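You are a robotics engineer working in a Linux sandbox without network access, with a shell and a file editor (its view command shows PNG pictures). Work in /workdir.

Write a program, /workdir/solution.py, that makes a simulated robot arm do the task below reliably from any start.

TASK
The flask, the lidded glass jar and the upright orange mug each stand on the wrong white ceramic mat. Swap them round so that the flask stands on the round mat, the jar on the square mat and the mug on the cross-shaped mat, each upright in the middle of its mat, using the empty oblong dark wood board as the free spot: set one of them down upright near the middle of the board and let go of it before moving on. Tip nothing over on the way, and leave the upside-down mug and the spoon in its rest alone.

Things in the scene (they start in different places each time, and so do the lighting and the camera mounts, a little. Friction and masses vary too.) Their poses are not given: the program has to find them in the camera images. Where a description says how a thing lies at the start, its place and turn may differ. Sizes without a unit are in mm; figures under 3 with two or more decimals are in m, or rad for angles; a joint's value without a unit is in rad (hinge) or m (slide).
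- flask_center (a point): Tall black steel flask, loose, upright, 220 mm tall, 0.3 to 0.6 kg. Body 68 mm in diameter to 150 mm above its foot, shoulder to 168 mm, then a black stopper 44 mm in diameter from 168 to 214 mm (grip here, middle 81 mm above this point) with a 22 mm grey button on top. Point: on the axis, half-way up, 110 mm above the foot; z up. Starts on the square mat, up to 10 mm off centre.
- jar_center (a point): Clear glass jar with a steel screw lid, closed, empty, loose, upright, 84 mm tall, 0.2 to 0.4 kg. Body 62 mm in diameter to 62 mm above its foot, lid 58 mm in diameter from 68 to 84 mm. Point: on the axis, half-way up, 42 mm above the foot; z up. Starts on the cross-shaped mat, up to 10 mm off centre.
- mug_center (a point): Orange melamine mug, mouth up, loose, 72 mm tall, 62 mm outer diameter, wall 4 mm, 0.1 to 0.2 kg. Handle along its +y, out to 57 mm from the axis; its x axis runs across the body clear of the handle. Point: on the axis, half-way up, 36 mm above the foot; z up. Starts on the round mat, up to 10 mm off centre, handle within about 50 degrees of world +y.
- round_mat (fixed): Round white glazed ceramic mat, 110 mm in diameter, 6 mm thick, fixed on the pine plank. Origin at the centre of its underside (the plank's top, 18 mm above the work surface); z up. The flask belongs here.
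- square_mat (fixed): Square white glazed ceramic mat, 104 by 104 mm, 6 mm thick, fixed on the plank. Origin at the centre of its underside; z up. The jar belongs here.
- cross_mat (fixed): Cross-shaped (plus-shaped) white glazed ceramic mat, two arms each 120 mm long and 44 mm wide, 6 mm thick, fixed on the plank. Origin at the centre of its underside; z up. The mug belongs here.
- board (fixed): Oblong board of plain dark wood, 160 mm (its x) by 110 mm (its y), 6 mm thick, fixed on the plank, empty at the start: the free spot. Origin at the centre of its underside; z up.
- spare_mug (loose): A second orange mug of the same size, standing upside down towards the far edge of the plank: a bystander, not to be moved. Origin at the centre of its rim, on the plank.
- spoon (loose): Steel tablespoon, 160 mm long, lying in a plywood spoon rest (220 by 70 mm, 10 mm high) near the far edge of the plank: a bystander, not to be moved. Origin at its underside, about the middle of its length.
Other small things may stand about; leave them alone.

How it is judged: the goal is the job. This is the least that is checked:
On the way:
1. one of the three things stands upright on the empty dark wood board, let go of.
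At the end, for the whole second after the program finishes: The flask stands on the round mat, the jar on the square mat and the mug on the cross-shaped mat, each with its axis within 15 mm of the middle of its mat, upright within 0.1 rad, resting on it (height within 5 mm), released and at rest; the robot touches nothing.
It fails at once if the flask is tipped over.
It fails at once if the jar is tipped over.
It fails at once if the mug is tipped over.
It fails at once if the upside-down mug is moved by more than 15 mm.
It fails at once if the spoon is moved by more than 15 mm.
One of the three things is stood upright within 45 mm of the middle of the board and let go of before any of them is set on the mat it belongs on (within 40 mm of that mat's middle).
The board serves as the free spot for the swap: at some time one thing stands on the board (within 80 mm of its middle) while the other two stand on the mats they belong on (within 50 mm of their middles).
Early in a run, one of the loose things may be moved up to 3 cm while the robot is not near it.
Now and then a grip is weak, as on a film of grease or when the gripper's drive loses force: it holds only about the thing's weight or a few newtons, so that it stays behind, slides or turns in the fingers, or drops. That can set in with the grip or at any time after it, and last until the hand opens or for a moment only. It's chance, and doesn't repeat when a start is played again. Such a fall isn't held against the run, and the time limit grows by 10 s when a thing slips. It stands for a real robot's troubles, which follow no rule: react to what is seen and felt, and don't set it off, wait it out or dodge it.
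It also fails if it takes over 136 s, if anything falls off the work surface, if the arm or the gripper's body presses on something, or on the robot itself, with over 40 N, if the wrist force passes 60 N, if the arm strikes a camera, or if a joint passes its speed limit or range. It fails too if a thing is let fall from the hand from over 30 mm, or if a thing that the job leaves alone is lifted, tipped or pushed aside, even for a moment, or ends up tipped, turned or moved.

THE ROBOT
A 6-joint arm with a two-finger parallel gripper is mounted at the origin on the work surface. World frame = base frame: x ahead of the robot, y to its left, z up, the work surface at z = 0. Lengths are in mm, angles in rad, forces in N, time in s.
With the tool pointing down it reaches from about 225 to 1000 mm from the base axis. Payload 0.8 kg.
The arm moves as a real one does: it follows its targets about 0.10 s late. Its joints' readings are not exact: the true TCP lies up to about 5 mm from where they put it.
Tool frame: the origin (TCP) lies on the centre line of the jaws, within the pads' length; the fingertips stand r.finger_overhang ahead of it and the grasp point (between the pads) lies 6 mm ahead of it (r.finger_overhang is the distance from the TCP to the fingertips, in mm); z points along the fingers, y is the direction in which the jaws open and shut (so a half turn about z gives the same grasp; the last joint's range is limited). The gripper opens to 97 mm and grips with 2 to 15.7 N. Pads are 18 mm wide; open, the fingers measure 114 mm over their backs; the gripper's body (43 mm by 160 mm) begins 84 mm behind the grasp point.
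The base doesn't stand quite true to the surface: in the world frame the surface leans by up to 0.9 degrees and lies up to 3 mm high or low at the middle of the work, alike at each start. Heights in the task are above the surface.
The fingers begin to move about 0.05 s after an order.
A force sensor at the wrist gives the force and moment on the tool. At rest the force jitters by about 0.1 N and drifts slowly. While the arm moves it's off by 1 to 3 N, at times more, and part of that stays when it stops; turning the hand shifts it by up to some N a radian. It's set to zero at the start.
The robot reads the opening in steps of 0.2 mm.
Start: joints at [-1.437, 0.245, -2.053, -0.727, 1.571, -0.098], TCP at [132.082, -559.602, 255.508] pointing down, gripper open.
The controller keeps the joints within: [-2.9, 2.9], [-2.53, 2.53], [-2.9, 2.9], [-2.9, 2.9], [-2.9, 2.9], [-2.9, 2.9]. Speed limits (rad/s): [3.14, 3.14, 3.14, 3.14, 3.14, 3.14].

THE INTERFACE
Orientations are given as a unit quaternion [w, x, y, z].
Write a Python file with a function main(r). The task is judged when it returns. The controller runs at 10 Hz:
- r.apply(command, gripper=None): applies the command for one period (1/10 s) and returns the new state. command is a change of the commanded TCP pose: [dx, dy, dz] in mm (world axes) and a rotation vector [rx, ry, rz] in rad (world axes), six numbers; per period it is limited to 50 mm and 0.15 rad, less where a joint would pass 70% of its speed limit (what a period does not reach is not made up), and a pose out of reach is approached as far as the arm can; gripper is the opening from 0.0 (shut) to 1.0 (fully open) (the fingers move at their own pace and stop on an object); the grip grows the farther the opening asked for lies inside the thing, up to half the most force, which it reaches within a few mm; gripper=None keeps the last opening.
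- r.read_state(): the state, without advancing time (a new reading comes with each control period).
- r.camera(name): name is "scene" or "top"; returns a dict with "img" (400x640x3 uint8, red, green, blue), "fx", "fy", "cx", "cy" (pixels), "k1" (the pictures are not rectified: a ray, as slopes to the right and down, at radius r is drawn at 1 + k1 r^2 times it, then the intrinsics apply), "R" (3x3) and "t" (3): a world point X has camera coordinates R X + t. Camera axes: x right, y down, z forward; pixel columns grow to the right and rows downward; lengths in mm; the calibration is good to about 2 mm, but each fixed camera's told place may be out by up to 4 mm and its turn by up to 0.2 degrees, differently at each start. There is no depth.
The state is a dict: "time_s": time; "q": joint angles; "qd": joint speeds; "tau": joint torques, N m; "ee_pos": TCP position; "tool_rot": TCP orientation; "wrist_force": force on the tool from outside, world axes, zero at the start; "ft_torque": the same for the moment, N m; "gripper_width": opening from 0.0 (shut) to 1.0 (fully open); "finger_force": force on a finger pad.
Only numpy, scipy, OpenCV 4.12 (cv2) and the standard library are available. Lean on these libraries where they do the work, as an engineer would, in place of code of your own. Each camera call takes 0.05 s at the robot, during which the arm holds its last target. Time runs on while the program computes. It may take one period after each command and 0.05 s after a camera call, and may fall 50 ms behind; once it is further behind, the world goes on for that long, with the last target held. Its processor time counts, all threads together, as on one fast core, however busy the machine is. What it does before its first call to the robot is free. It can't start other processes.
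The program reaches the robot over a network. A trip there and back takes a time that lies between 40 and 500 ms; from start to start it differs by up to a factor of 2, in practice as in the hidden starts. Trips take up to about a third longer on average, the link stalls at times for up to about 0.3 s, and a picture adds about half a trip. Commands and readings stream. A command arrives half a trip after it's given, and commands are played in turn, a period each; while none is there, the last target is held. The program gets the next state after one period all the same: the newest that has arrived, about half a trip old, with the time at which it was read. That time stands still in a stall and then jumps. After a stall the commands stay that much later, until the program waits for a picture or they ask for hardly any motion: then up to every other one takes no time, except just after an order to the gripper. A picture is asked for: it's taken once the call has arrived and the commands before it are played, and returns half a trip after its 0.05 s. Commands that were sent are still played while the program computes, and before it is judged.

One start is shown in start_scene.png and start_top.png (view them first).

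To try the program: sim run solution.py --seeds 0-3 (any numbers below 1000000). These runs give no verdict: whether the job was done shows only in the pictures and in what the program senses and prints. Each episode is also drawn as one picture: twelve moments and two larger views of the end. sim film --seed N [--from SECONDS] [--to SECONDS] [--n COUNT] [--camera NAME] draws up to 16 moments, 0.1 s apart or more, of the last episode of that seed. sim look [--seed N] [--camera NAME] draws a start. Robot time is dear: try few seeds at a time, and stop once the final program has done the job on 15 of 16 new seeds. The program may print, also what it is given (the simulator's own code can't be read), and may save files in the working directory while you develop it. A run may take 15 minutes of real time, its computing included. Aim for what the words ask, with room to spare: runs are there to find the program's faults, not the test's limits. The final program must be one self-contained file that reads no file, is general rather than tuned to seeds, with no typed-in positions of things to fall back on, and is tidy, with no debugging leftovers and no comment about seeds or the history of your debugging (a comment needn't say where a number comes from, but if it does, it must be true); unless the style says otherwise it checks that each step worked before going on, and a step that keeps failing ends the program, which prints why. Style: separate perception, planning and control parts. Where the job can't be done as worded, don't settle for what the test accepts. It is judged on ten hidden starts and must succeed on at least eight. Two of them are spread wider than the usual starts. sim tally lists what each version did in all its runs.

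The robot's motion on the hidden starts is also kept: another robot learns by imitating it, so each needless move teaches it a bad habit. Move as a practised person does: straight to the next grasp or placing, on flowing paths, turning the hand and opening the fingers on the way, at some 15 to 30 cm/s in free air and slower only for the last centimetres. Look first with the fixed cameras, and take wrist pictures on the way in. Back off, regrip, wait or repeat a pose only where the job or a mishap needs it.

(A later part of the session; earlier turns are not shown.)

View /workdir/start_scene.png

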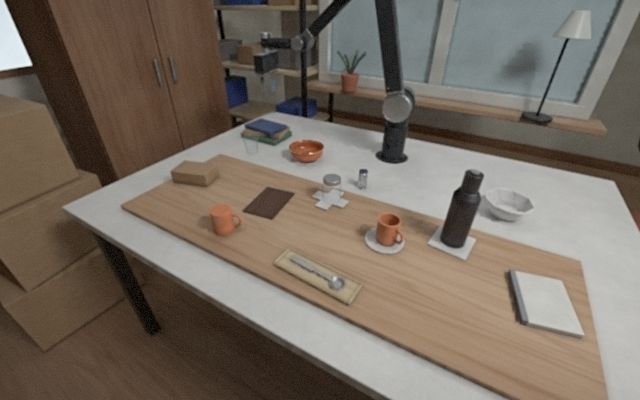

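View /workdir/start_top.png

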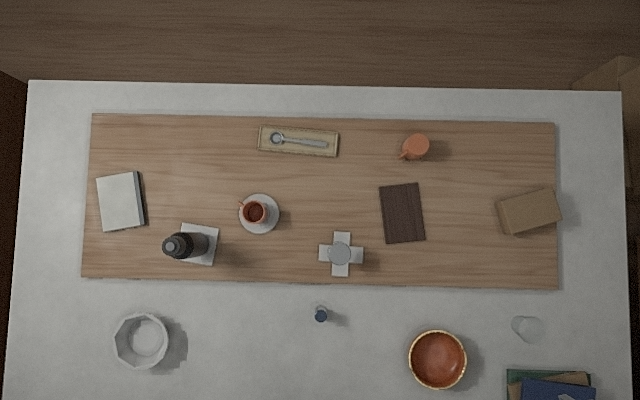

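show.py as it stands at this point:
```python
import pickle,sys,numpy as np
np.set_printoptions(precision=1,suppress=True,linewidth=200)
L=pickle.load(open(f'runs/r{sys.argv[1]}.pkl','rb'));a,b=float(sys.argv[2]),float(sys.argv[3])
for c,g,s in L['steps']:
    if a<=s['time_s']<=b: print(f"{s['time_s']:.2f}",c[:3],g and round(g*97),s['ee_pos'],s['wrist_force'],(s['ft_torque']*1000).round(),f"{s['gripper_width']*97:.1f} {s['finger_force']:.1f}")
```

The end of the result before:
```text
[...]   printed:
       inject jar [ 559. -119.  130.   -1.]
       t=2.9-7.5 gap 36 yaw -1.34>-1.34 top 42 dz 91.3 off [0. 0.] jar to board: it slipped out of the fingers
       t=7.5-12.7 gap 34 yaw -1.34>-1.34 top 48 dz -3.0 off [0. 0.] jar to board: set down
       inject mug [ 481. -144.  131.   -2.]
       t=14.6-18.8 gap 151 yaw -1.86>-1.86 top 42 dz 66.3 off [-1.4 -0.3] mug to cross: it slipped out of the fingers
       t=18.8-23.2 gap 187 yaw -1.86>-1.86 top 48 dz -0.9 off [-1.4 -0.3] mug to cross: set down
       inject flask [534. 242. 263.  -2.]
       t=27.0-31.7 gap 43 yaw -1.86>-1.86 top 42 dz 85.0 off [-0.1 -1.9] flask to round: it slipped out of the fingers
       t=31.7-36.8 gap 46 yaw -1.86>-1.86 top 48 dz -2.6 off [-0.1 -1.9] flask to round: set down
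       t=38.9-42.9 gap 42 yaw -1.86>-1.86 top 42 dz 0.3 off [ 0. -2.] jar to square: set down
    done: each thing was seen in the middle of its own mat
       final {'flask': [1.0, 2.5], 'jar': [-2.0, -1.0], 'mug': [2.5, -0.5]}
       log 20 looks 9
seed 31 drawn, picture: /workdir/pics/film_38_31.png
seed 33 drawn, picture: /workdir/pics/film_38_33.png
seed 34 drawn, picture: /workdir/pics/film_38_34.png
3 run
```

```bash
cd /workdir; sim film --seed 33 --from 29.2 --to 30.7 --n 16; python3 show.py 18 21.3 24.8
```

View /workdir/pics/film_38_33.png

```text
picture: /workdir/pics/part_2_33.png
21.32 [-0.  0. -0.] None [592.2 -72.3  93. ] [-0.4  0.1 -0.5] [ 4.  1. -2.] 97.0 0.0
21.42 [-0.  0. -0.] 48 [592.4 -72.4  91.4] [ 0.1 -0.3 -0.3] [-2. -1. -2.] 97.0 0.0
21.52 [0. 0. 0.] None [592.6 -72.4  91.5] [-0.1 -0.5 -0.3] [-1. -6. -1.] 90.9 0.0
21.62 [0. 0. 0.] None [592.6 -72.4  91.5] [-0.1 -0.3 -0.2] [-1.  1. -3.] 76.0 0.0
21.73 [0. 0. 0.] None [592.6 -72.4  91.5] [ 0.8  0.  -0.4] [ 132. -224.  -18.] 61.8 8.4
21.82 [0. 0. 0.] None [592.5 -72.4  91.5] [-0.2 -0.7 -0.7] [-29.  11.   3.] 61.5 7.8
21.93 [0.  0.  3.7] None [592.5 -72.4  91.5] [-0.  -0.7 -0.7] [-33.   2.   4.] 61.5 7.8
22.02 [ 0.   0.  11.1] None [592.4 -72.4  91.5] [ 0.4 -0.3 -1.2] [ -6. -84.   0.] 61.5 7.8
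22.12 [ 0.   0.  16.7] None [590.4 -72.   94.9] [-0.2 -0.7 -2.6] [-6. -2. -0.] 61.5 7.8
22.23 [-0.1 -2.9 11. ] None [588.3 -71.5 108.5] [-0.1  0.3 -2.7] [-4. -5. -3.] 61.5 7.8
22.32 [-0.4 -8.6  5.1] None [588.  -71.7 122.5] [-0.2 -0.2 -1. ] [19. -8.  1.] 61.5 7.8
22.42 [ -0.8 -16.2   0.5] None [589.2 -76.4 133.5] [ 0.4  0.4 -0.8] [ 32. -11.   2.] 61.5 7.8
22.52 [ -1.1 -22.4   0. ] None [590.4 -89.7 138.7] [ 0.3  0.2 -1.1] [ 36. -18.  -1.] 61.5 7.8
22.62 [ -1.1 -23.1   0. ] None [ 590.1 -107.4  140.4] [-0.5 -0.1 -1.4] [31. -5. -1.] 61.5 7.8
22.72 [ -1.1 -23.1   0. ] None [ 589.4 -130.5  143. ] [-0.7  0.7 -0.4] [ 2. 12.  3.] 61.5 7.8
22.82 [ -1.1 -23.1   0. ] None [ 588.5 -155.9  144.5] [-0.1  0.5 -0.7] [2. 2. 3.] 61.5 7.8
22.91 [ -1.1 -23.1   0. ] None [ 587.5 -175.2  144.6] [ 0.5  0.1 -2.1] [-3. -4. -2.] 61.5 7.8
23.02 [ -1.1 -23.1   0. ] None [ 586.2 -202.2  144.7] [ 0.5 -0.1 -1.8] [-0. -3. -8.] 61.5 7.8
23.12 [ -1.1 -23.1   0. ] None [ 585.1 -225.3  144.7] [-0.7  0.5 -1.4] [ 2.  2. -4.] 61.5 7.8
23.23 [ -1.1 -23.1   0. ] None [ 584.  -248.3  144.8] [-0.5  0.1 -1.5] [ 1. -1. -3.] 61.5 7.8
23.32 [ -0.9 -19.4   0. ] None [ 582.9 -269.4  144.9] [ 0.4  0.1 -1.5] [ 2.  2. -1.] 61.5 7.8
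23.43 [ -0.6 -11.8  -2.3] None [ 581.9 -293.   144.8] [-0.6  0.1 -1.6] [-18.   1.   6.] 61.5 7.8
23.52 [-0.3 -5.7 -7.8] None [ 581.5 -309.8  142.9] [ 0.6 -0.4 -1.4] [-38.  -7.   2.] 61.5 7.8
23.62 [ -0.1  -0.8 -12.9] None [ 580.8 -318.3  137.5] [-0.5  0.  -1.3] [-14.  23.  -3.] 61.5 7.8
23.72 [-0.  -0.  -8.8] None [ 581.  -322.3  127.3] [-0.1 -0.  -1.6] [-18.  15.  -2.] 61.5 7.8
23.82 [-0.  -0.  -5.4] None [ 582.3 -323.4  115.8] [-0.1 -0.4 -1.9] [-2.  6. -3.] 61.5 7.8
23.92 [-0.  -0.  -3.3] None [ 583.2 -324.   108.2] [-0.4 -0.4 -1.6] [-15.  -9.   0.] 61.5 7.8
24.02 [-0.  -0.  -1.4] None [ 582.6 -323.5  102.9] [ 0.3 -0.5 -1.9] [ 4.  3. -0.] 61.5 7.8
24.12 [-0.  -0.  -0.6] None [ 581.8 -323.   100.1] [ 0.2 -0.4 -1.4] [-2.  4.  0.] 61.5 7.8
24.22 [-0.  -0.  -0.6] None [ 581.5 -322.8   99.1] [-0.  -0.3 -1.4] [-2.  6.  3.] 61.5 7.8
24.32 [-0.  -0.  -0.6] None [ 581.5 -322.8   98.6] [-0.5 -0.2 -0.2] [-43. 120.  -3.] 61.5 7.9
24.43 [-0.  -0.  -1.2] None [ 581.8 -322.9   98.6] [-1.3  0.8  3. ] [ 51. 330. -29.] 61.5 7.9
24.52 [-0.  0. -0.] 97 [ 582.2 -323.2   98.6] [-2.2  1.4  7.9] [137. 593. -45.] 61.5 7.9
24.62 [0. 0. 0.] None [ 581.6 -322.7   96.8] [-0.  -0.2  0. ] [13.  3. -3.] 68.8 0.0
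24.73 [0. 0. 0.] None [ 581.1 -322.4   95.8] [-0.2  0.2 -0.4] [10. -2. -2.] 82.5 0.0
```

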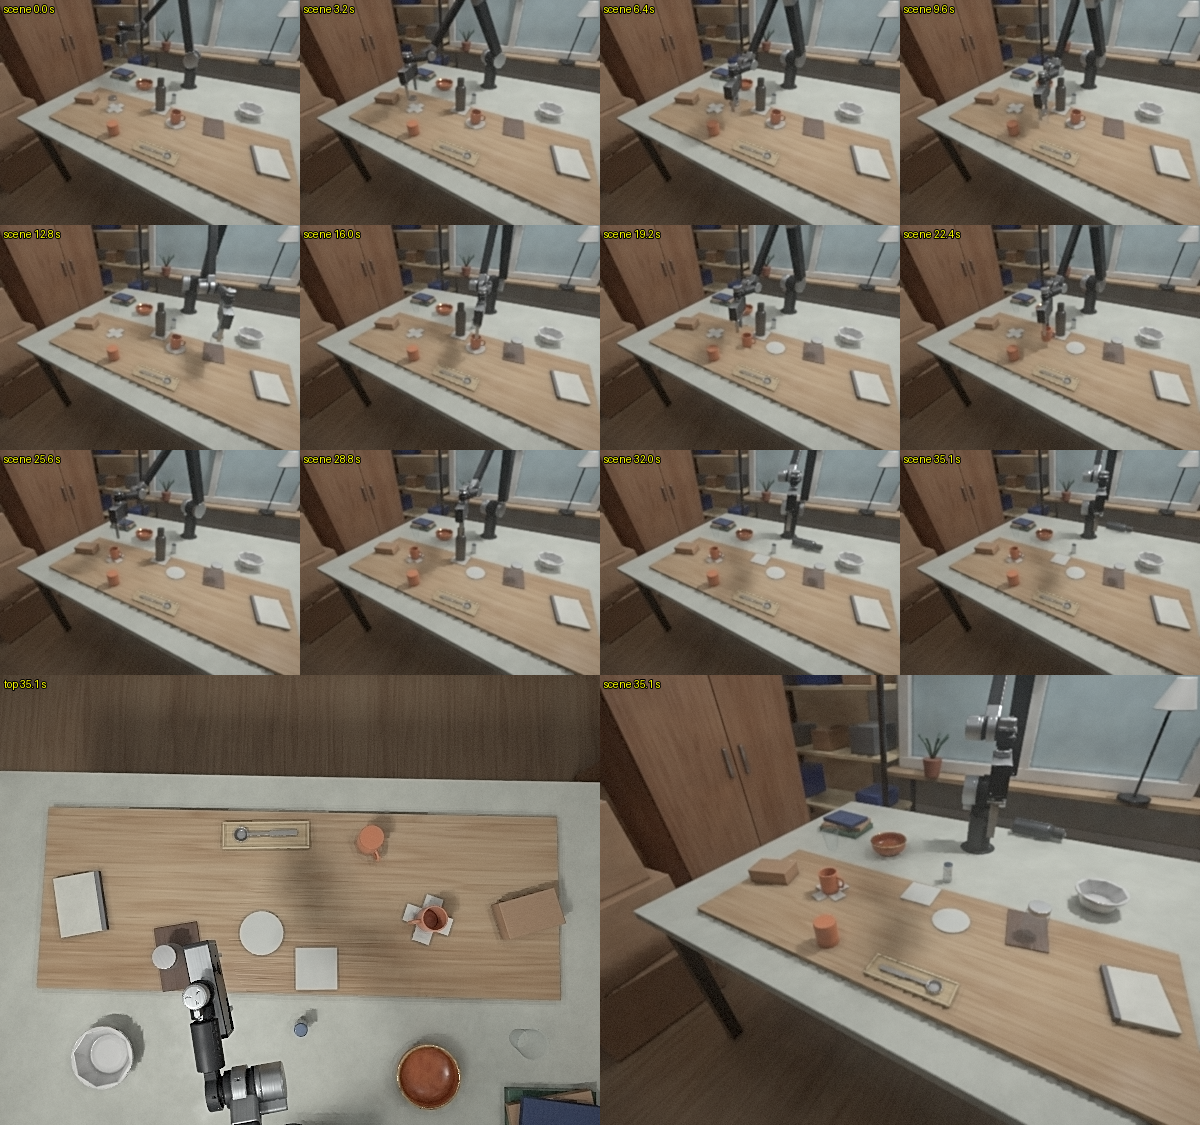

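```bash
cd /workdir; python3 - <<'E'
import pickle,numpy as np
L=pickle.load(open('runs/r18.pkl','rb'))
print([(round(s['time_s'],1),s['wrist_force'].round(1).tolist()) for c,g,s in L['steps'] if np.linalg.norm(s['wrist_force'])>7])
E
python3 show.py 18 29.2 30.6; sed -n '/^class Scene/,$p' solution.py
```

```text
[(13.8, [-1.8, -1.3, 8.4]), (13.9, [-2.7, -1.6, 12.4]), (14.0, [-3.7, -2.0, 18.2]), (14.1, [-4.6, -2.3, 24.1]), (24.5, [-2.2, 1.4, 7.9])]
29.27 [ 8.4 14.  -0. ] None [463.3 -28.7 262.6] [-0.8 -1.2 -2.4] [-77.  -5.   8.] 44.0 7.8
29.38 [ 8.4 14.  -0. ] 47 [472.4 -14.6 265.2] [-0.   0.1 -3.1] [56. -4. -0.] 44.0 7.8
29.48 [ 8.4 14.  -0. ] None [481.2  -1.2 265.8] [-0.5 -0.4  0.2] [-5. 19.  1.] 46.4 0.1
29.55 [ 8.4 14.  -0. ] 30 [488.4   9.4 266.5] [-0.7 -2.1 -0.1] [-165.   70.    4.] 46.8 0.0
29.55 [ 8.4 14.  -0. ] None [488.4   9.4 266.5] [-0.7 -2.1 -0.1] [-165.   70.    4.] 46.8 0.0
29.55 [ 8.4 14.  -0. ] None [488.4   9.4 266.5] [-0.7 -2.1 -0.1] [-165.   70.    4.] 46.8 0.0
29.88 [ 8.4 14.  -0. ] None [504.4  37.2 264.4] [-0.6 -1.3 -0.2] [-66.  25.   1.] 30.3 0.0
29.98 [3.9 6.5 6. ] None [509.2  45.6 264.6] [-0.3 -0.8  0.1] [-26.  16.   0.] 30.1 0.0
30.07 [1.8 3.  6. ] None [518.3  59.6 264.6] [-0.6  0.2 -0.3] [  6. -12.   6.] 30.1 0.0
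30.17 [-1.8 -0.9  2.5] 97 [526.2  72.8 264.2] [-0.8  0.  -0. ] [ 41. -27.  -2.] 30.1 0.0
30.27 [-5.5 -2.7  7.3] None [531.5  82.8 266.5] [-0.1 -0.1 -0.4] [ 33. -21.   7.] 30.1 0.0
30.38 [-10.9  -5.3   8.4] None [534.8  87.5 271.4] [-0.   0.  -0.2] [ 32. -25.   2.] 30.3 0.0
30.46 [-13.4  -6.5   5. ] None [534.6  88.  273.6] [ 0.2  0.2 -0.2] [  6. -31.   2.] 38.0 0.0
30.57 [-8.1 -4.   2.9] None [530.7  87.6 281.8] [ 0.   0.1 -0.7] [ 30. -19.   5.] 54.5 0.0
class Scene:
    """What the cameras have shown: the spots, the three things and the free room on the plank.

    Places are as the top camera sees them; the other camera is shifted to agree with it.
    """
    MIN_SAMENESS = 0.82

    def __init__(self, shots, pose):
        self.cameras = {name: Camera(name, shot) for name, shot in shots.items()}
        top, side = self.views = [View(self.cameras[name], shots[name]["img"]) for name in ("top", "scene")]
        self.plank = find_plank(top)
        self.to_edge = MAP_STEP * cv2.distanceTransform(self.plank, cv2.DIST_L2, 5)
        for view in self.views:
            view.learn_wood(self.plank)
        self.spots = find_spots(top, self.plank)
        self.align(side)
        self.pose = pose
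        self.things = {kind: Thing(kind, self.middle(kind.start)) for kind in KINDS}
        self.things[MUG].handle = np.pi / 2
        for kind in KINDS:
            if not self.locate(kind, LENIENT):
                raise JobFailed(f"the {kind.name} was not found on the {kind.start} mat")
        self.clutter = np.zeros_like(self.plank)
        self.map_clutter()

    def align(self, view):
        """Make a camera agree with the top one on where the spots are."""
        rows, shifts = [(0.01, 0), (0, 150)], [(0, 0), (0, 0)]  # these keep the fit small when in doubt
        for name, place in self.spots.items():
            score, found = fit_spot(view, name, fit_spot(view, name, place, 22, [0])[1], 4, [0])
            if score > 0.4:
                rows.append((1, place[1]))
                shifts.append(found[:2] - place[:2])
        view.camera.correct(*np.linalg.lstsq(rows, shifts, rcond=None)[0])

    def update(self, shots, pose):
        """Take in new pictures, made with the hand at a pose."""
        self.views = [View(view.camera, shots[view.camera.name]["img"], view.wood) for view in self.views]
        self.pose = pose

    def others(self, kind):
        return [thing for thing in self.things.values() if thing.kind is not kind]

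    def share_shown(self, kind, pose, name="top"):
        return self.cameras[name].share_shown(self.things[kind], self.others(kind), pose)

    def masks(self, kind):
        return [view.camera.hidden(self.things[kind], self.others(kind), self.pose) for view in self.views]

    def locate(self, kind, demand):
        """Tell whether the newest pictures show where a thing is, and note its place.

        A place is measured only if the top camera sees most of the thing. A smaller part of
        it, in either camera, is enough to show that it has not moved since.
        """
        thing, masks = self.things[kind], self.masks(kind)
        if thing.sighting and sameness(self.views, masks, thing) > self.MIN_SAMENESS:
            return True
        if self.share_shown(kind, self.pose) < demand.share:
            return False
        return self.accept(*fit_thing(self.views[:1], masks[:1], replace(thing, lean=(0.0, 0.0)), 42), demand)

    def locate_fallen(self, kind, trail, demand):
        """Find a thing that came down somewhere along a trail, perhaps leaning on a mat's edge."""
        def best(guesses, radius, cameras=2):
            fits = (fit_thing(self.views[:cameras], masks[:cameras], guess, radius) for guess in guesses)
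            return max(fits, key=lambda fit: fit[0])

        masks, thing = self.masks(kind), self.things[kind]
        thing = best([replace(thing, xy=xy, foot=self.floor_at(xy), lean=(0.0, 0.0)) for xy in trail], 50)[1]
        match, thing = best([replace(thing, foot=self.floor_at(thing.xy))], 8)
        if self.may_lean(thing):
            leaning = best([replace(thing, foot=MAT_TOP - 3, lean=tuple(0.12 * heading(angle)))
                            for angle in np.arange(8) * np.pi / 4], 20)
            if leaning[0] > 1.1 * match:
                match, thing = leaning
        self.things[kind] = thing
        if match < STRICT.match:  # from above alone, a thing on its side can pass for upright
            return False
        return self.accept(*best([thing], 8, cameras=1), demand)

    def accept(self, match, thing, demand):
        """Take a fit as a thing's place; it counts as a sighting if enough of the thing showed."""
        if match < demand.match:
            return False
        self.things[thing.kind] = thing
        thing.sighting = None
        if self.share_shown(thing.kind, self.pose) < demand.share:
            return False
        masks = self.masks(thing.kind)
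        thing.sighting = list(zip(self.views, masks))
        if thing.kind is MUG:
            handle = find_handle(self.views, masks, thing)
            thing.handle = thing.handle if handle is None else handle
        return True

    def map_clutter(self):
        """Mark what is neither wood nor part of the job, wherever the arm does not hide it."""
        view = self.views[0]
        tones = view.bird_eye(view.tones)
        odd = np.uint8(np.maximum(view.likeness("orange", tones), view.likeness("grey", tones)) > 0.8)
        known = view.bird_eye(view.camera.cover([p for thing in self.things.values() for p in solid_parts(thing)]))
        for name, place in self.spots.items():
            cv2.fillPoly(known, [map_polygon(turned(SPOTS[name][0], place[2]) + place[:2])], 1, shift=4)
        odd &= (1 - cv2.dilate(known, np.ones((7, 7), np.uint8))) & (self.to_edge > 12)
        odd = cv2.morphologyEx(odd, cv2.MORPH_OPEN, np.ones((3, 3), np.uint8))
        self.clutter = np.where(view.bird_eye(view.camera.cover(arm_parts(self.pose), 9)), self.clutter, odd)
        self.to_clutter = MAP_STEP * cv2.distanceTransform(1 - self.clutter, cv2.DIST_L2, 5)

    def middle(self, name):
        return self.spots[name][:2]

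    def depths(self, xy):
        """How far xy lies inside the outline of each spot; negative if outside."""
        return np.array([cv2.pointPolygonTest(np.float32(turned(SPOTS[name][0], turn)), (xy[0] - x, xy[1] - y), True)
                         for name, (x, y, turn) in self.spots.items()])

    def floor_at(self, xy):
        """The height at which a thing at xy stands."""
        return MAT_TOP if self.depths(xy).max() > -10 else PLANK_TOP

    def may_lean(self, thing):
        return -55 < self.depths(thing.xy).max() < 10


# ======================================================================================
# Planning (costs are in mm of path)
# ======================================================================================

CARRY_LIFT = 42.0  # a thing is carried this far above the mats, round what stands in its way
HOVER_GAP = 26.0  # between the fingertips and the top of a thing, before and after a grip
CLUTTER_TOP = PLANK_TOP + 80  # bystanders are taken to be no taller than this
LAST_JOINT_LIMIT = 2.7


def hover_pose(thing, yaw):
    return np.array([*thing.xy, thing.foot + thing.kind.height + HOVER_GAP + FINGERTIP, yaw])


def raised(pose, height):
    return pose + (0, 0, height, 0)


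def in_hand(thing, pose):
    """The cylinders of a thing gripped at a pose, as (x, y, radius, bottom) about the TCP."""
    return [(*turned(row[:2] - pose[:2], -pose[3]), row[2], row[3] - pose[2]) for row in thing.cylinders()]


def gap_between(sideways, upward):
    """Heights are known better than places, so a gap in height counts double."""
    return np.maximum(sideways, 2 * upward)


def clearance(scene, poses, things, held=()):
    """For each pose, the gap from the hand, the wrist and a held thing to things and bystanders."""
    cylinders = np.vstack([thing.cylinders() for thing in things])
    xy, z, yaw = poses[..., :2], poses[..., 2], poses[..., 3]
    dx, dy = np.moveaxis(cylinders[:, :2] - xy[..., None, :], -1, 0)
    radius, top = cylinders[:, 2], cylinders[:, 4] - z[..., None]
    gaps = []
    for boxes, angle in ((HAND_BOXES, yaw), (WRIST_BOXES, first_joint(xy))):
        c, s = np.cos(angle)[..., None], np.sin(angle)[..., None]
        x, y = c * dx + s * dy, c * dy - s * dx
        for low, high in boxes:
            sideways = np.hypot(x - np.clip(x, low[0], high[0]), y - np.clip(y, low[1], high[1])) - radius
            gaps.append(gap_between(sideways, low[2] - top).min(-1))
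    for side in (-48, 48):
        finger = xy + side * heading(yaw + np.pi / 2)
        gaps.append(gap_between(map_value(scene.to_clutter, finger) - 12, z - FINGERTIP - CLUTTER_TOP))
    for ahead, aside, size, bottom in held:
        middle = xy + ahead * heading(yaw) + aside * heading(yaw + np.pi / 2)
        sideways = np.linalg.norm(cylinders[:, :2] - middle[..., None, :], axis=-1) - radius - size
        gaps.append(gap_between(sideways, bottom - top).min(-1))
        gaps.append(gap_between(map_value(scene.to_clutter, middle) - size, z + bottom - CLUTTER_TOP))
    return np.min(gaps, axis=0)


def crowding(gap):
    return 0.4 * np.maximum(34 - gap, 0) ** 2 + 5 * np.maximum(22 - gap, 0) ** 2 + 20 * np.maximum(8 - gap, 0) ** 2


def curves(start, goal, shapes, count):
    """Bezier curves of poses. A shape is (where its bends lie, two sidesteps, height of its arch)."""
    along, side1, side2, arch = shapes.T
    line = goal[:2] - start[:2]
    normal = unit(line[::-1] * (-1, 1))
    level = np.where(arch < 0, np.nan, max(start[2], goal[2]) + arch)
    controls = [np.tile(start[:3], (len(shapes), 1))]
    for share, side in ((along, side1), (1 - along, side2)):
        z = np.where(arch < 0, start[2] + share * (goal[2] - start[2]), level)
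        controls.append(at_height(start[:2] + np.outer(share, line) + np.outer(side, normal), z))
    controls.append(np.tile(goal[:3], (len(shapes), 1)))
    u = np.linspace(0, 1, count)
    blend = np.array([(1 - u) ** 3, 3 * u * (1 - u) ** 2, 3 * u ** 2 * (1 - u), u ** 3])
    points = np.einsum("ku,ksd->sud", blend, controls)
    yaw = start[3] + (goal[3] - start[3]) * u ** 2 * (3 - 2 * u)
    return np.concatenate([points, np.broadcast_to(yaw[:, None], (len(shapes), count, 1))], -1)


SIDESTEPS = [(0, 0)] + [(sign * size * a, sign * size * b) for sign in (-1, 1) for size in (40, 80, 130, 190, 260)
                        for a, b in ((1, 1), (1, 0.25), (0.25, 1), (1, -1))]
ARCHES = [(1 / 3, -1), (0.1, -1), (1 / 3, 0), (0, 0), (0.1, 50), (0, 110), (0, 190), (0, 300)]
SHAPES = np.array([(along, *steps, arch) for along, arch in ARCHES for steps in SIDESTEPS
                   if arch <= 0 or (steps[0] == steps[1] and abs(steps[0]) < 150)])


def plan_route(scene, start, goal, things, held=()):
    """The cheapest curve from one pose to another: (cost, smallest gap, poses)."""
    routes = curves(start, goal, SHAPES, 28)
    costs = np.linalg.norm(np.diff(routes[..., :3], axis=1), axis=-1).sum(1)
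    costs += 0.1 * np.abs(SHAPES[:, 1:3]).sum(1) + 10 * (1 / 3 - SHAPES[:, 0])
    if held:
        costs += 5 * (routes[..., 2].max(1) - max(start[2], goal[2]))
        costs += 6 * np.maximum(45 - map_value(scene.to_edge, routes[..., :2]).min(1), 0)
    best = (np.inf, 0.0, 0)
    for batch in np.split(np.argsort(costs), [4, 24, 64, 128]):
        if costs[batch[0]] >= best[0]:
            break
        gaps = clearance(scene, routes[batch], things, held)
        totals = costs[batch] + crowding(gaps.min(1)) + crowding(gaps).mean(1)
        best = min(best, (totals.min(), gaps[totals.argmin()].min(), batch[totals.argmin()]))
    return best[0], best[1], curves(start, goal, SHAPES[[best[2]]], 80)[0]


@dataclass
class Move:
    """One thing taken from where it stands to a spot."""
    cost: float
    gap: float
    pick: np.ndarray
    place: np.ndarray
    route: np.ndarray
    result: Thing


def plan_move(scene, hand, thing, others, spot):
    """Grip as usual, or higher up if that gives much more room."""
    usual, *higher = thing.kind.grip_heights
    move = plan_gripped_move(scene, hand, thing, others, spot, usual)
    if higher and move.gap < 18:
        other = plan_gripped_move(scene, hand, thing, others, spot, higher[0])
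        other.cost += 150
        return min(move, other, key=lambda option: option.cost)
    return move


def plan_gripped_move(scene, hand, thing, others, spot, height):
    """Choose the hand's yaw at both ends and the route between them."""
    kind = thing.kind
    result = Thing(kind, scene.middle(spot))
    turns = np.arange(-18, 19) * np.pi / 18
    yaws = hand[3] + turns

    def standing(where):
        poses = np.array([(*where.xy, where.foot + height, yaw) for yaw in yaws])
        gaps = clearance(scene, poses, others)
        return poses, gaps, crowding(gaps) + 1e5 * (np.abs(first_joint(where.xy) - yaws) > LAST_JOINT_LIMIT)

    picks, pick_gaps, pick_costs = standing(thing)
    places, place_gaps, place_costs = standing(result)
    pick_costs += 25 * np.abs(turns) + 15 * turns ** 2
    pick_costs += 4000 * np.abs(heading(yaws) @ thing.lean)  # jaws that shut along a lean set it right
    if kind is MUG:
        askew = np.abs(wrapped(yaws - thing.handle, np.pi))
        pick_costs += 200 * askew ** 2 + 1e4 * np.maximum(askew - 0.7, 0)
    twist = np.abs(yaws[:, None] - yaws)
    costs = pick_costs[:, None] + place_costs + 70 * twist + 20 * twist ** 2
    distance, best = np.hypot(*(result.xy - thing.xy)), None
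    for _ in range(4):
        i, j = np.unravel_index(costs.argmin(), costs.shape)
        if best and costs[i, j] + distance >= best.cost:
            break
        lifted = raised(picks[i], CARRY_LIFT + MAT_TOP - thing.foot)
        cost, gap, route = plan_route(scene, lifted, raised(places[j], CARRY_LIFT), others,
                                      in_hand(thing, picks[i]))
        if not best or costs[i, j] + cost < best.cost:
            handle = thing.handle + yaws[j] - yaws[i] if kind is MUG else None
< truncated lines 293-348 >
    arc = np.r_[0, np.cumsum(np.linalg.norm(np.diff(poses, axis=0), axis=1) + 1e-6)]
    count = max(int(arc[-1]), 8)
    points = np.column_stack([np.interp(np.linspace(0, arc[-1], count), arc, column) for column in poses.T])
    half = min(int(rounding / 2), count // 2)
    padded = np.pad(points, ((half, half), (0, 0)), mode="reflect", reflect_type="odd")
    points = uniform_filter1d(padded, 2 * half + 1, axis=0)[half:half + count]

    steps = np.diff(points, axis=0)
    lengths = np.linalg.norm(steps, axis=1) + 1e-9
    tangents = steps / lengths[:, None]
    bend = np.linalg.norm(np.gradient(tangents[:, :3], axis=0), axis=1) / lengths
    caps = np.minimum(np.sqrt(acceleration / (bend + 1e-9)), turn_rate * lever / (np.abs(tangents[:, 3]) + 1e-9))
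    speeds = np.r_[0, np.minimum(caps[1:], cruise), 0]
    arc = np.r_[0, np.cumsum(lengths)]
    if landing:
        speeds = np.minimum(speeds, landing + 5 * (arc[-1] - arc))
    gain = 2 * acceleration * arc
    squares = np.minimum.accumulate(speeds ** 2 - gain) + gain
    squares = np.minimum.accumulate((squares + gain)[::-1])[::-1] - gain
    speeds = np.sqrt(np.maximum(squares, 0))
    times = np.r_[0, np.cumsum(2 * lengths / (speeds[1:] + speeds[:-1] + 1e-9))]
    ticks = np.linspace(0, times[-1], int(np.ceil(times[-1] / PERIOD)) + 1)[1:]
    return np.column_stack([np.interp(ticks, times, column) for column in points.T]) / (1, 1, 1, lever)


# ======================================================================================
# Control
# ======================================================================================

class Arm:
    """Streams hand poses to the robot and watches the fingers and the wrist force."""

    def __init__(self, robot):
        self.robot = robot
        self.state = robot.read_state()
        self.offset = np.zeros(2)  # where the cameras see a point, less where the arm puts it
        self.slack_readings = 0  # how many readings in a row showed no force on the pads
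        self.target = np.array(self.state["ee_pos"], float)
        self.attitude = Rotation.from_quat(self.state["tool_rot"], scalar_first=True)
        tool_x = SURFACE_TURN.T @ self.attitude.apply([1, 0, 0])
        self.yaw = np.arctan2(tool_x[1], tool_x[0])

    def in_scene(self, position):
        return np.array([*(SURFACE_TURN.T @ (position - SURFACE_SHIFT) + at_height(self.offset, 0)), self.yaw])

    @property
    def pose(self):
        """The pose last commanded."""
        return self.in_scene(self.target)

    @property
    def measured(self):
        return self.in_scene(self.state["ee_pos"])

    @property
    def width(self):
        return FULL_OPENING * self.state["gripper_width"]

    @property
    def support(self):
        """The upward force on the hand."""
        return self.state["wrist_force"][2]

    def step(self, pose, width=None):
        target = SURFACE_TURN @ (pose[:3] - at_height(self.offset, 0)) + SURFACE_SHIFT
        attitude = Rotation.from_matrix(SURFACE_TURN) * Rotation.from_euler("xz", [np.pi, pose[3]])
        command = np.r_[target - self.target, (attitude * self.attitude.inv()).as_rotvec()]
        last = self.state
        self.state = self.robot.apply(command, None if width is None else width / FULL_OPENING)
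        if self.state["time_s"] > last["time_s"]:
            self.slack_readings = self.slack_readings + 1 if self.state["finger_force"] < 0.05 else 0
        self.target, self.attitude, self.yaw = target, attitude, pose[3]

    def follow(self, poses, width=None, alarm=lambda: False):
        """Play poses, one a period; tell whether the end was reached without an alarm."""
        for pose in poses:
            self.step(pose, width)
            width = None
            if alarm():
                return False
        return True

    def wait_for(self, condition, seconds, width=None):
        """Hold the pose until a condition is met; tell whether it was."""
        return not self.follow([self.pose] * round(seconds / PERIOD), width, condition)

    def arrived(self, within):
        return np.linalg.norm(self.measured - self.pose) < within

    def travel(self, poses, rounding=50):
        """Move the empty hand, opening it on the way."""
        free = self.support
        path = timed([self.pose, *poses], 290, rounding)
        if not self.follow(path, FULL_OPENING, lambda: abs(self.support - free) > 20):
            self.step(self.measured)
            raise JobFailed("the hand ran into something")

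    def pictures(self):
        return {name: self.robot.camera(name) for name in ("top", "scene")}

    def reach_round(self, way_in, pose):
        """Lower the open hand round a thing; back out and tell so if a finger lands on it."""
        free = self.support

        def blocked():
            return self.support > free + 6

        if self.follow(timed([self.pose, way_in, pose], 200, 24, 45), alarm=blocked):
            self.wait_for(lambda: blocked() or self.arrived(4), 1.5)
            if not blocked():
                return True
        self.step(raised(self.measured, 5))
        self.follow(timed([self.pose, way_in[-1]], 200, 0))
        return False

    def grip(self, kind):
        """Shut the fingers and tell whether they hold the thing. A grip that feels weak is made anew, once."""
        widths = [self.width]

        def shut():
            widths.append(self.width)
            return self.width < kind.grip_width + 12 and abs(widths[-1] - widths[-2]) < 1

        def firm():
            return self.state["finger_force"] > 5

        for _ in range(2):
            self.wait_for(shut, 2.0, kind.grip_width - 14)
            met = abs(self.width - kind.grip_width) < 6
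            if met and (firm() or self.wait_for(firm, 0.4)):
                return True
            self.release(kind)
            if not met:
                break
        return False

    def lost(self, kind):
        return self.width < kind.grip_width - 8 or self.slack_readings >= 2

    def carry(self, kind, route, place):
        """Lift the thing, take it along the route and set it down; tell whether it stayed in the hand."""
        free = self.support
        path = timed([self.pose, route, place], kind.carry_speed, 32, 20)
        for index, pose in enumerate(path):
            self.step(pose)
            if self.lost(kind):
                self.brake(path[index:], route[:, 2].min())
                return False
            over_spot = index > len(path) / 2 and np.hypot(*(self.measured - place)[:2]) < 10
            if over_spot and self.support > free + 5:  # down early: it has slid in the fingers
                self.follow([np.array([*place[:2], self.measured[2] - 2, place[3]])] * 2)
                break

        def touching():
            return self.support > free + 0.7 and self.measured[2] < self.pose[2] + 7

        while not touching() and not self.lost(kind) and self.pose[2] > place[2] - 9:
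            self.step(raised(self.pose, -0.6 if abs(self.pose[2] - place[2]) < 1.5 else -1.2))
        if self.lost(kind):
            self.brake(self.pose[None], route[-1, 2])
            return False
        return True

    def brake(self, path, height):
        """Come to rest along the start of a path, rising clear of whatever has dropped."""
        for tick in (0.65, 0.95):
            pose = np.array([np.interp(tick, np.arange(len(path)), column) for column in path.T])
            pose[2] = min(max(self.pose[2], height) + 6, self.pose[2] + 30)
            self.step(pose)

    def release(self, kind):
        if not self.wait_for(lambda: self.width > kind.grip_width + 14, 2.5, FULL_OPENING):
            raise JobFailed("the fingers do not open")


# ======================================================================================
# The job
# ======================================================================================

class Job:
    """Moves one thing at a time, always the next that the pictures show to be out of place."""
    TOLERANCE = {"board": 35.0, "round": 10.0, "square": 10.0, "cross": 10.0}
    MAX_TRIES = 5

    def __init__(self, robot):
        self.arm = Arm(robot)
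        self.scene = Scene(self.arm.pictures(), self.arm.pose)
        self.order = plan_order(self.scene, self.arm.pose)
        self.swapped = False
        self.just_found = None  # the kind that was last looked for after a slip
        self.tries = Counter()
        self.exit = []  # the way up from the thing that the hand is round
        self.unchecked = {}  # kind: the move that set it down, until a picture has shown the result
        self.offset_spread = np.eye(2) * 4.0 ** 2

    def stands_on(self, kind, spot):
        thing = self.scene.things[kind]
        return np.hypot(*(thing.xy - self.scene.middle(spot))) < self.TOLERANCE[spot] and not any(thing.lean)

    def next_move(self):
        """The kind to move and its spot, or None when all are at home."""
        first, *rest = self.order
        goals = [(kind, kind.home) for kind in rest]
        goals = goals + [(first, first.home)] if self.swapped else [(first, "board")] + goals
        goal = next((goal for goal in goals if not self.stands_on(*goal)), None)
        if goal is None and not self.swapped:
            self.swapped = True
            return self.next_move()
        return goal

    def plan(self, kind, spot):
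        return plan_move(self.scene, self.arm.pose, self.scene.things[kind], self.scene.others(kind), spot)

    def go(self, pose):
        """Take the empty hand to a pose by a clear route."""
        start = self.exit[-1] if self.exit else self.arm.pose
        _, gap, route = plan_route(self.scene, start, pose, list(self.scene.things.values()))
        if gap < 0:
            raise JobFailed("there is no clear way for the hand")
        self.arm.travel([*self.exit, route])
        self.exit = []

    def look(self):
        self.arm.wait_for(lambda: self.arm.arrived(10), 1.5)
        self.scene.update(self.arm.pictures(), self.arm.pose)

    def look_at(self, kinds, hover):
        """Stop at or near the hover pose to see where some things are, along with the others in view."""
        for afresh, demand in ((False, STRICT), (True, STRICT), (True, LENIENT)):
            self.go(plan_viewpoint(self.scene, kinds, hover, self.arm.pose, afresh))
            self.look()
            seen = [kind for kind in KINDS if self.scene.locate(kind, demand if kind in kinds else STRICT)]
            self.scene.map_clutter()
            for placed in [kind for kind in seen if kind in self.unchecked]:
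                self.learn_offset(self.unchecked.pop(placed), self.scene.things[placed])
            kinds = [kind for kind in kinds if kind not in seen]
            if not kinds:
                return
        raise JobFailed(f"the {kinds[0].name} is not to be seen upright where it should stand")

    def learn_offset(self, move, thing):
        """Refine the offset between cameras and arm from where a thing was seen to be set down.

        The jaws centre a thing only along the line in which they shut; across it, the error made
        at the pick is carried along and turns with the hand.
        """
        miss = thing.xy - move.place[:2]
        if np.hypot(*miss) < 14:
            effect = np.eye(2) - np.outer(heading(move.place[3]), heading(move.pick[3]))
            gain = self.offset_spread @ effect.T @ np.linalg.inv(
                effect @ self.offset_spread @ effect.T + np.eye(2) * 2.0 ** 2)
            self.arm.offset = self.arm.offset + gain @ miss
            self.offset_spread = (np.eye(2) - gain @ effect) @ self.offset_spread + np.eye(2) * 1.5 ** 2

    def find_fallen(self, kind, move):
        """Lift the hand away and find a thing that has slipped out of it."""
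        here = self.arm.measured
        passed = np.vstack([move.pick, move.route])
        passed = passed[:np.hypot(*(passed - here)[:, :2].T).argmin() + 2, :2]
        trail = [passed[-1]]
        for xy in passed[::-1]:
            if np.hypot(*(xy - trail[-1])) > 50 and len(trail) < 6:
                trail.append(xy)
        guess = replace(self.scene.things[kind], xy=trail[min(1, len(trail) - 1)], foot=MAT_TOP, sighting=None)
        self.scene.things[kind] = guess
        self.exit = [np.array([*self.arm.pose[:2], max(hover_pose(guess, 0)[2], self.arm.pose[2]), here[3]])]
        for demand in (STRICT, STRICT, LENIENT):
            hover = hover_pose(self.scene.things[kind], here[3])
            self.go(plan_viewpoint(self.scene, [kind], hover, self.arm.pose, True))
            self.look()
            if self.scene.locate_fallen(kind, trail, demand):
                return
        raise JobFailed(f"the {kind.name} slipped and is not to be seen upright")

    def transfer(self, kind, spot):
        """One try at taking a thing, just seen, to a spot. Returns what went wrong, if anything."""
        arm, move = self.arm, self.plan(kind, spot)
        if move.gap < 0:
            raise JobFailed(f"there is no room to move the {kind.name}")
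        above = hover_pose(self.scene.things[kind], move.pick[3])
        self.scene.things[kind].sighting = None
        way_in = plan_route(self.scene, arm.pose, above, list(self.scene.things.values()))[2]
        if not arm.reach_round(way_in, move.pick):
            return "a finger landed on it"
        if not arm.grip(kind):
            self.exit = [above]
            return "the fingers got no firm hold of it"
        if not arm.carry(kind, move.route, move.place):
            self.find_fallen(kind, move)
            self.just_found = kind
            return "it slipped out of the fingers"
        arm.release(kind)
        self.scene.things[kind], self.unchecked[kind] = move.result, move
        self.exit = [hover_pose(move.result, move.place[3])]
        return None

    def run(self):
        while True:
            goal = self.next_move()
            if goal:
                kind, spot = goal
                if self.just_found is not kind:
                    self.look_at([kind], hover_pose(self.scene.things[kind], self.plan(kind, spot).pick[3]))
                self.just_found = None
                if self.next_move() != goal:
                    continue
                self.tries[goal] += 1
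                if self.tries[goal] > self.MAX_TRIES:
                    raise JobFailed(f"the {kind.name} could not be stood on the {spot} spot")
                trouble = self.transfer(kind, spot)
                print(f"{kind.name} to {spot}: {trouble or 'set down'}")
            elif self.unchecked:
                self.look_at(list(self.unchecked), raised(self.exit[-1] if self.exit else self.arm.pose, 20))
            else:
                return


def main(r):
    cv2.setNumThreads(1)
    try:
        Job(r).run()
        print("done: each thing was seen in the middle of its own mat")
    except JobFailed as reason:
        print(f"stopped: {reason}")
```

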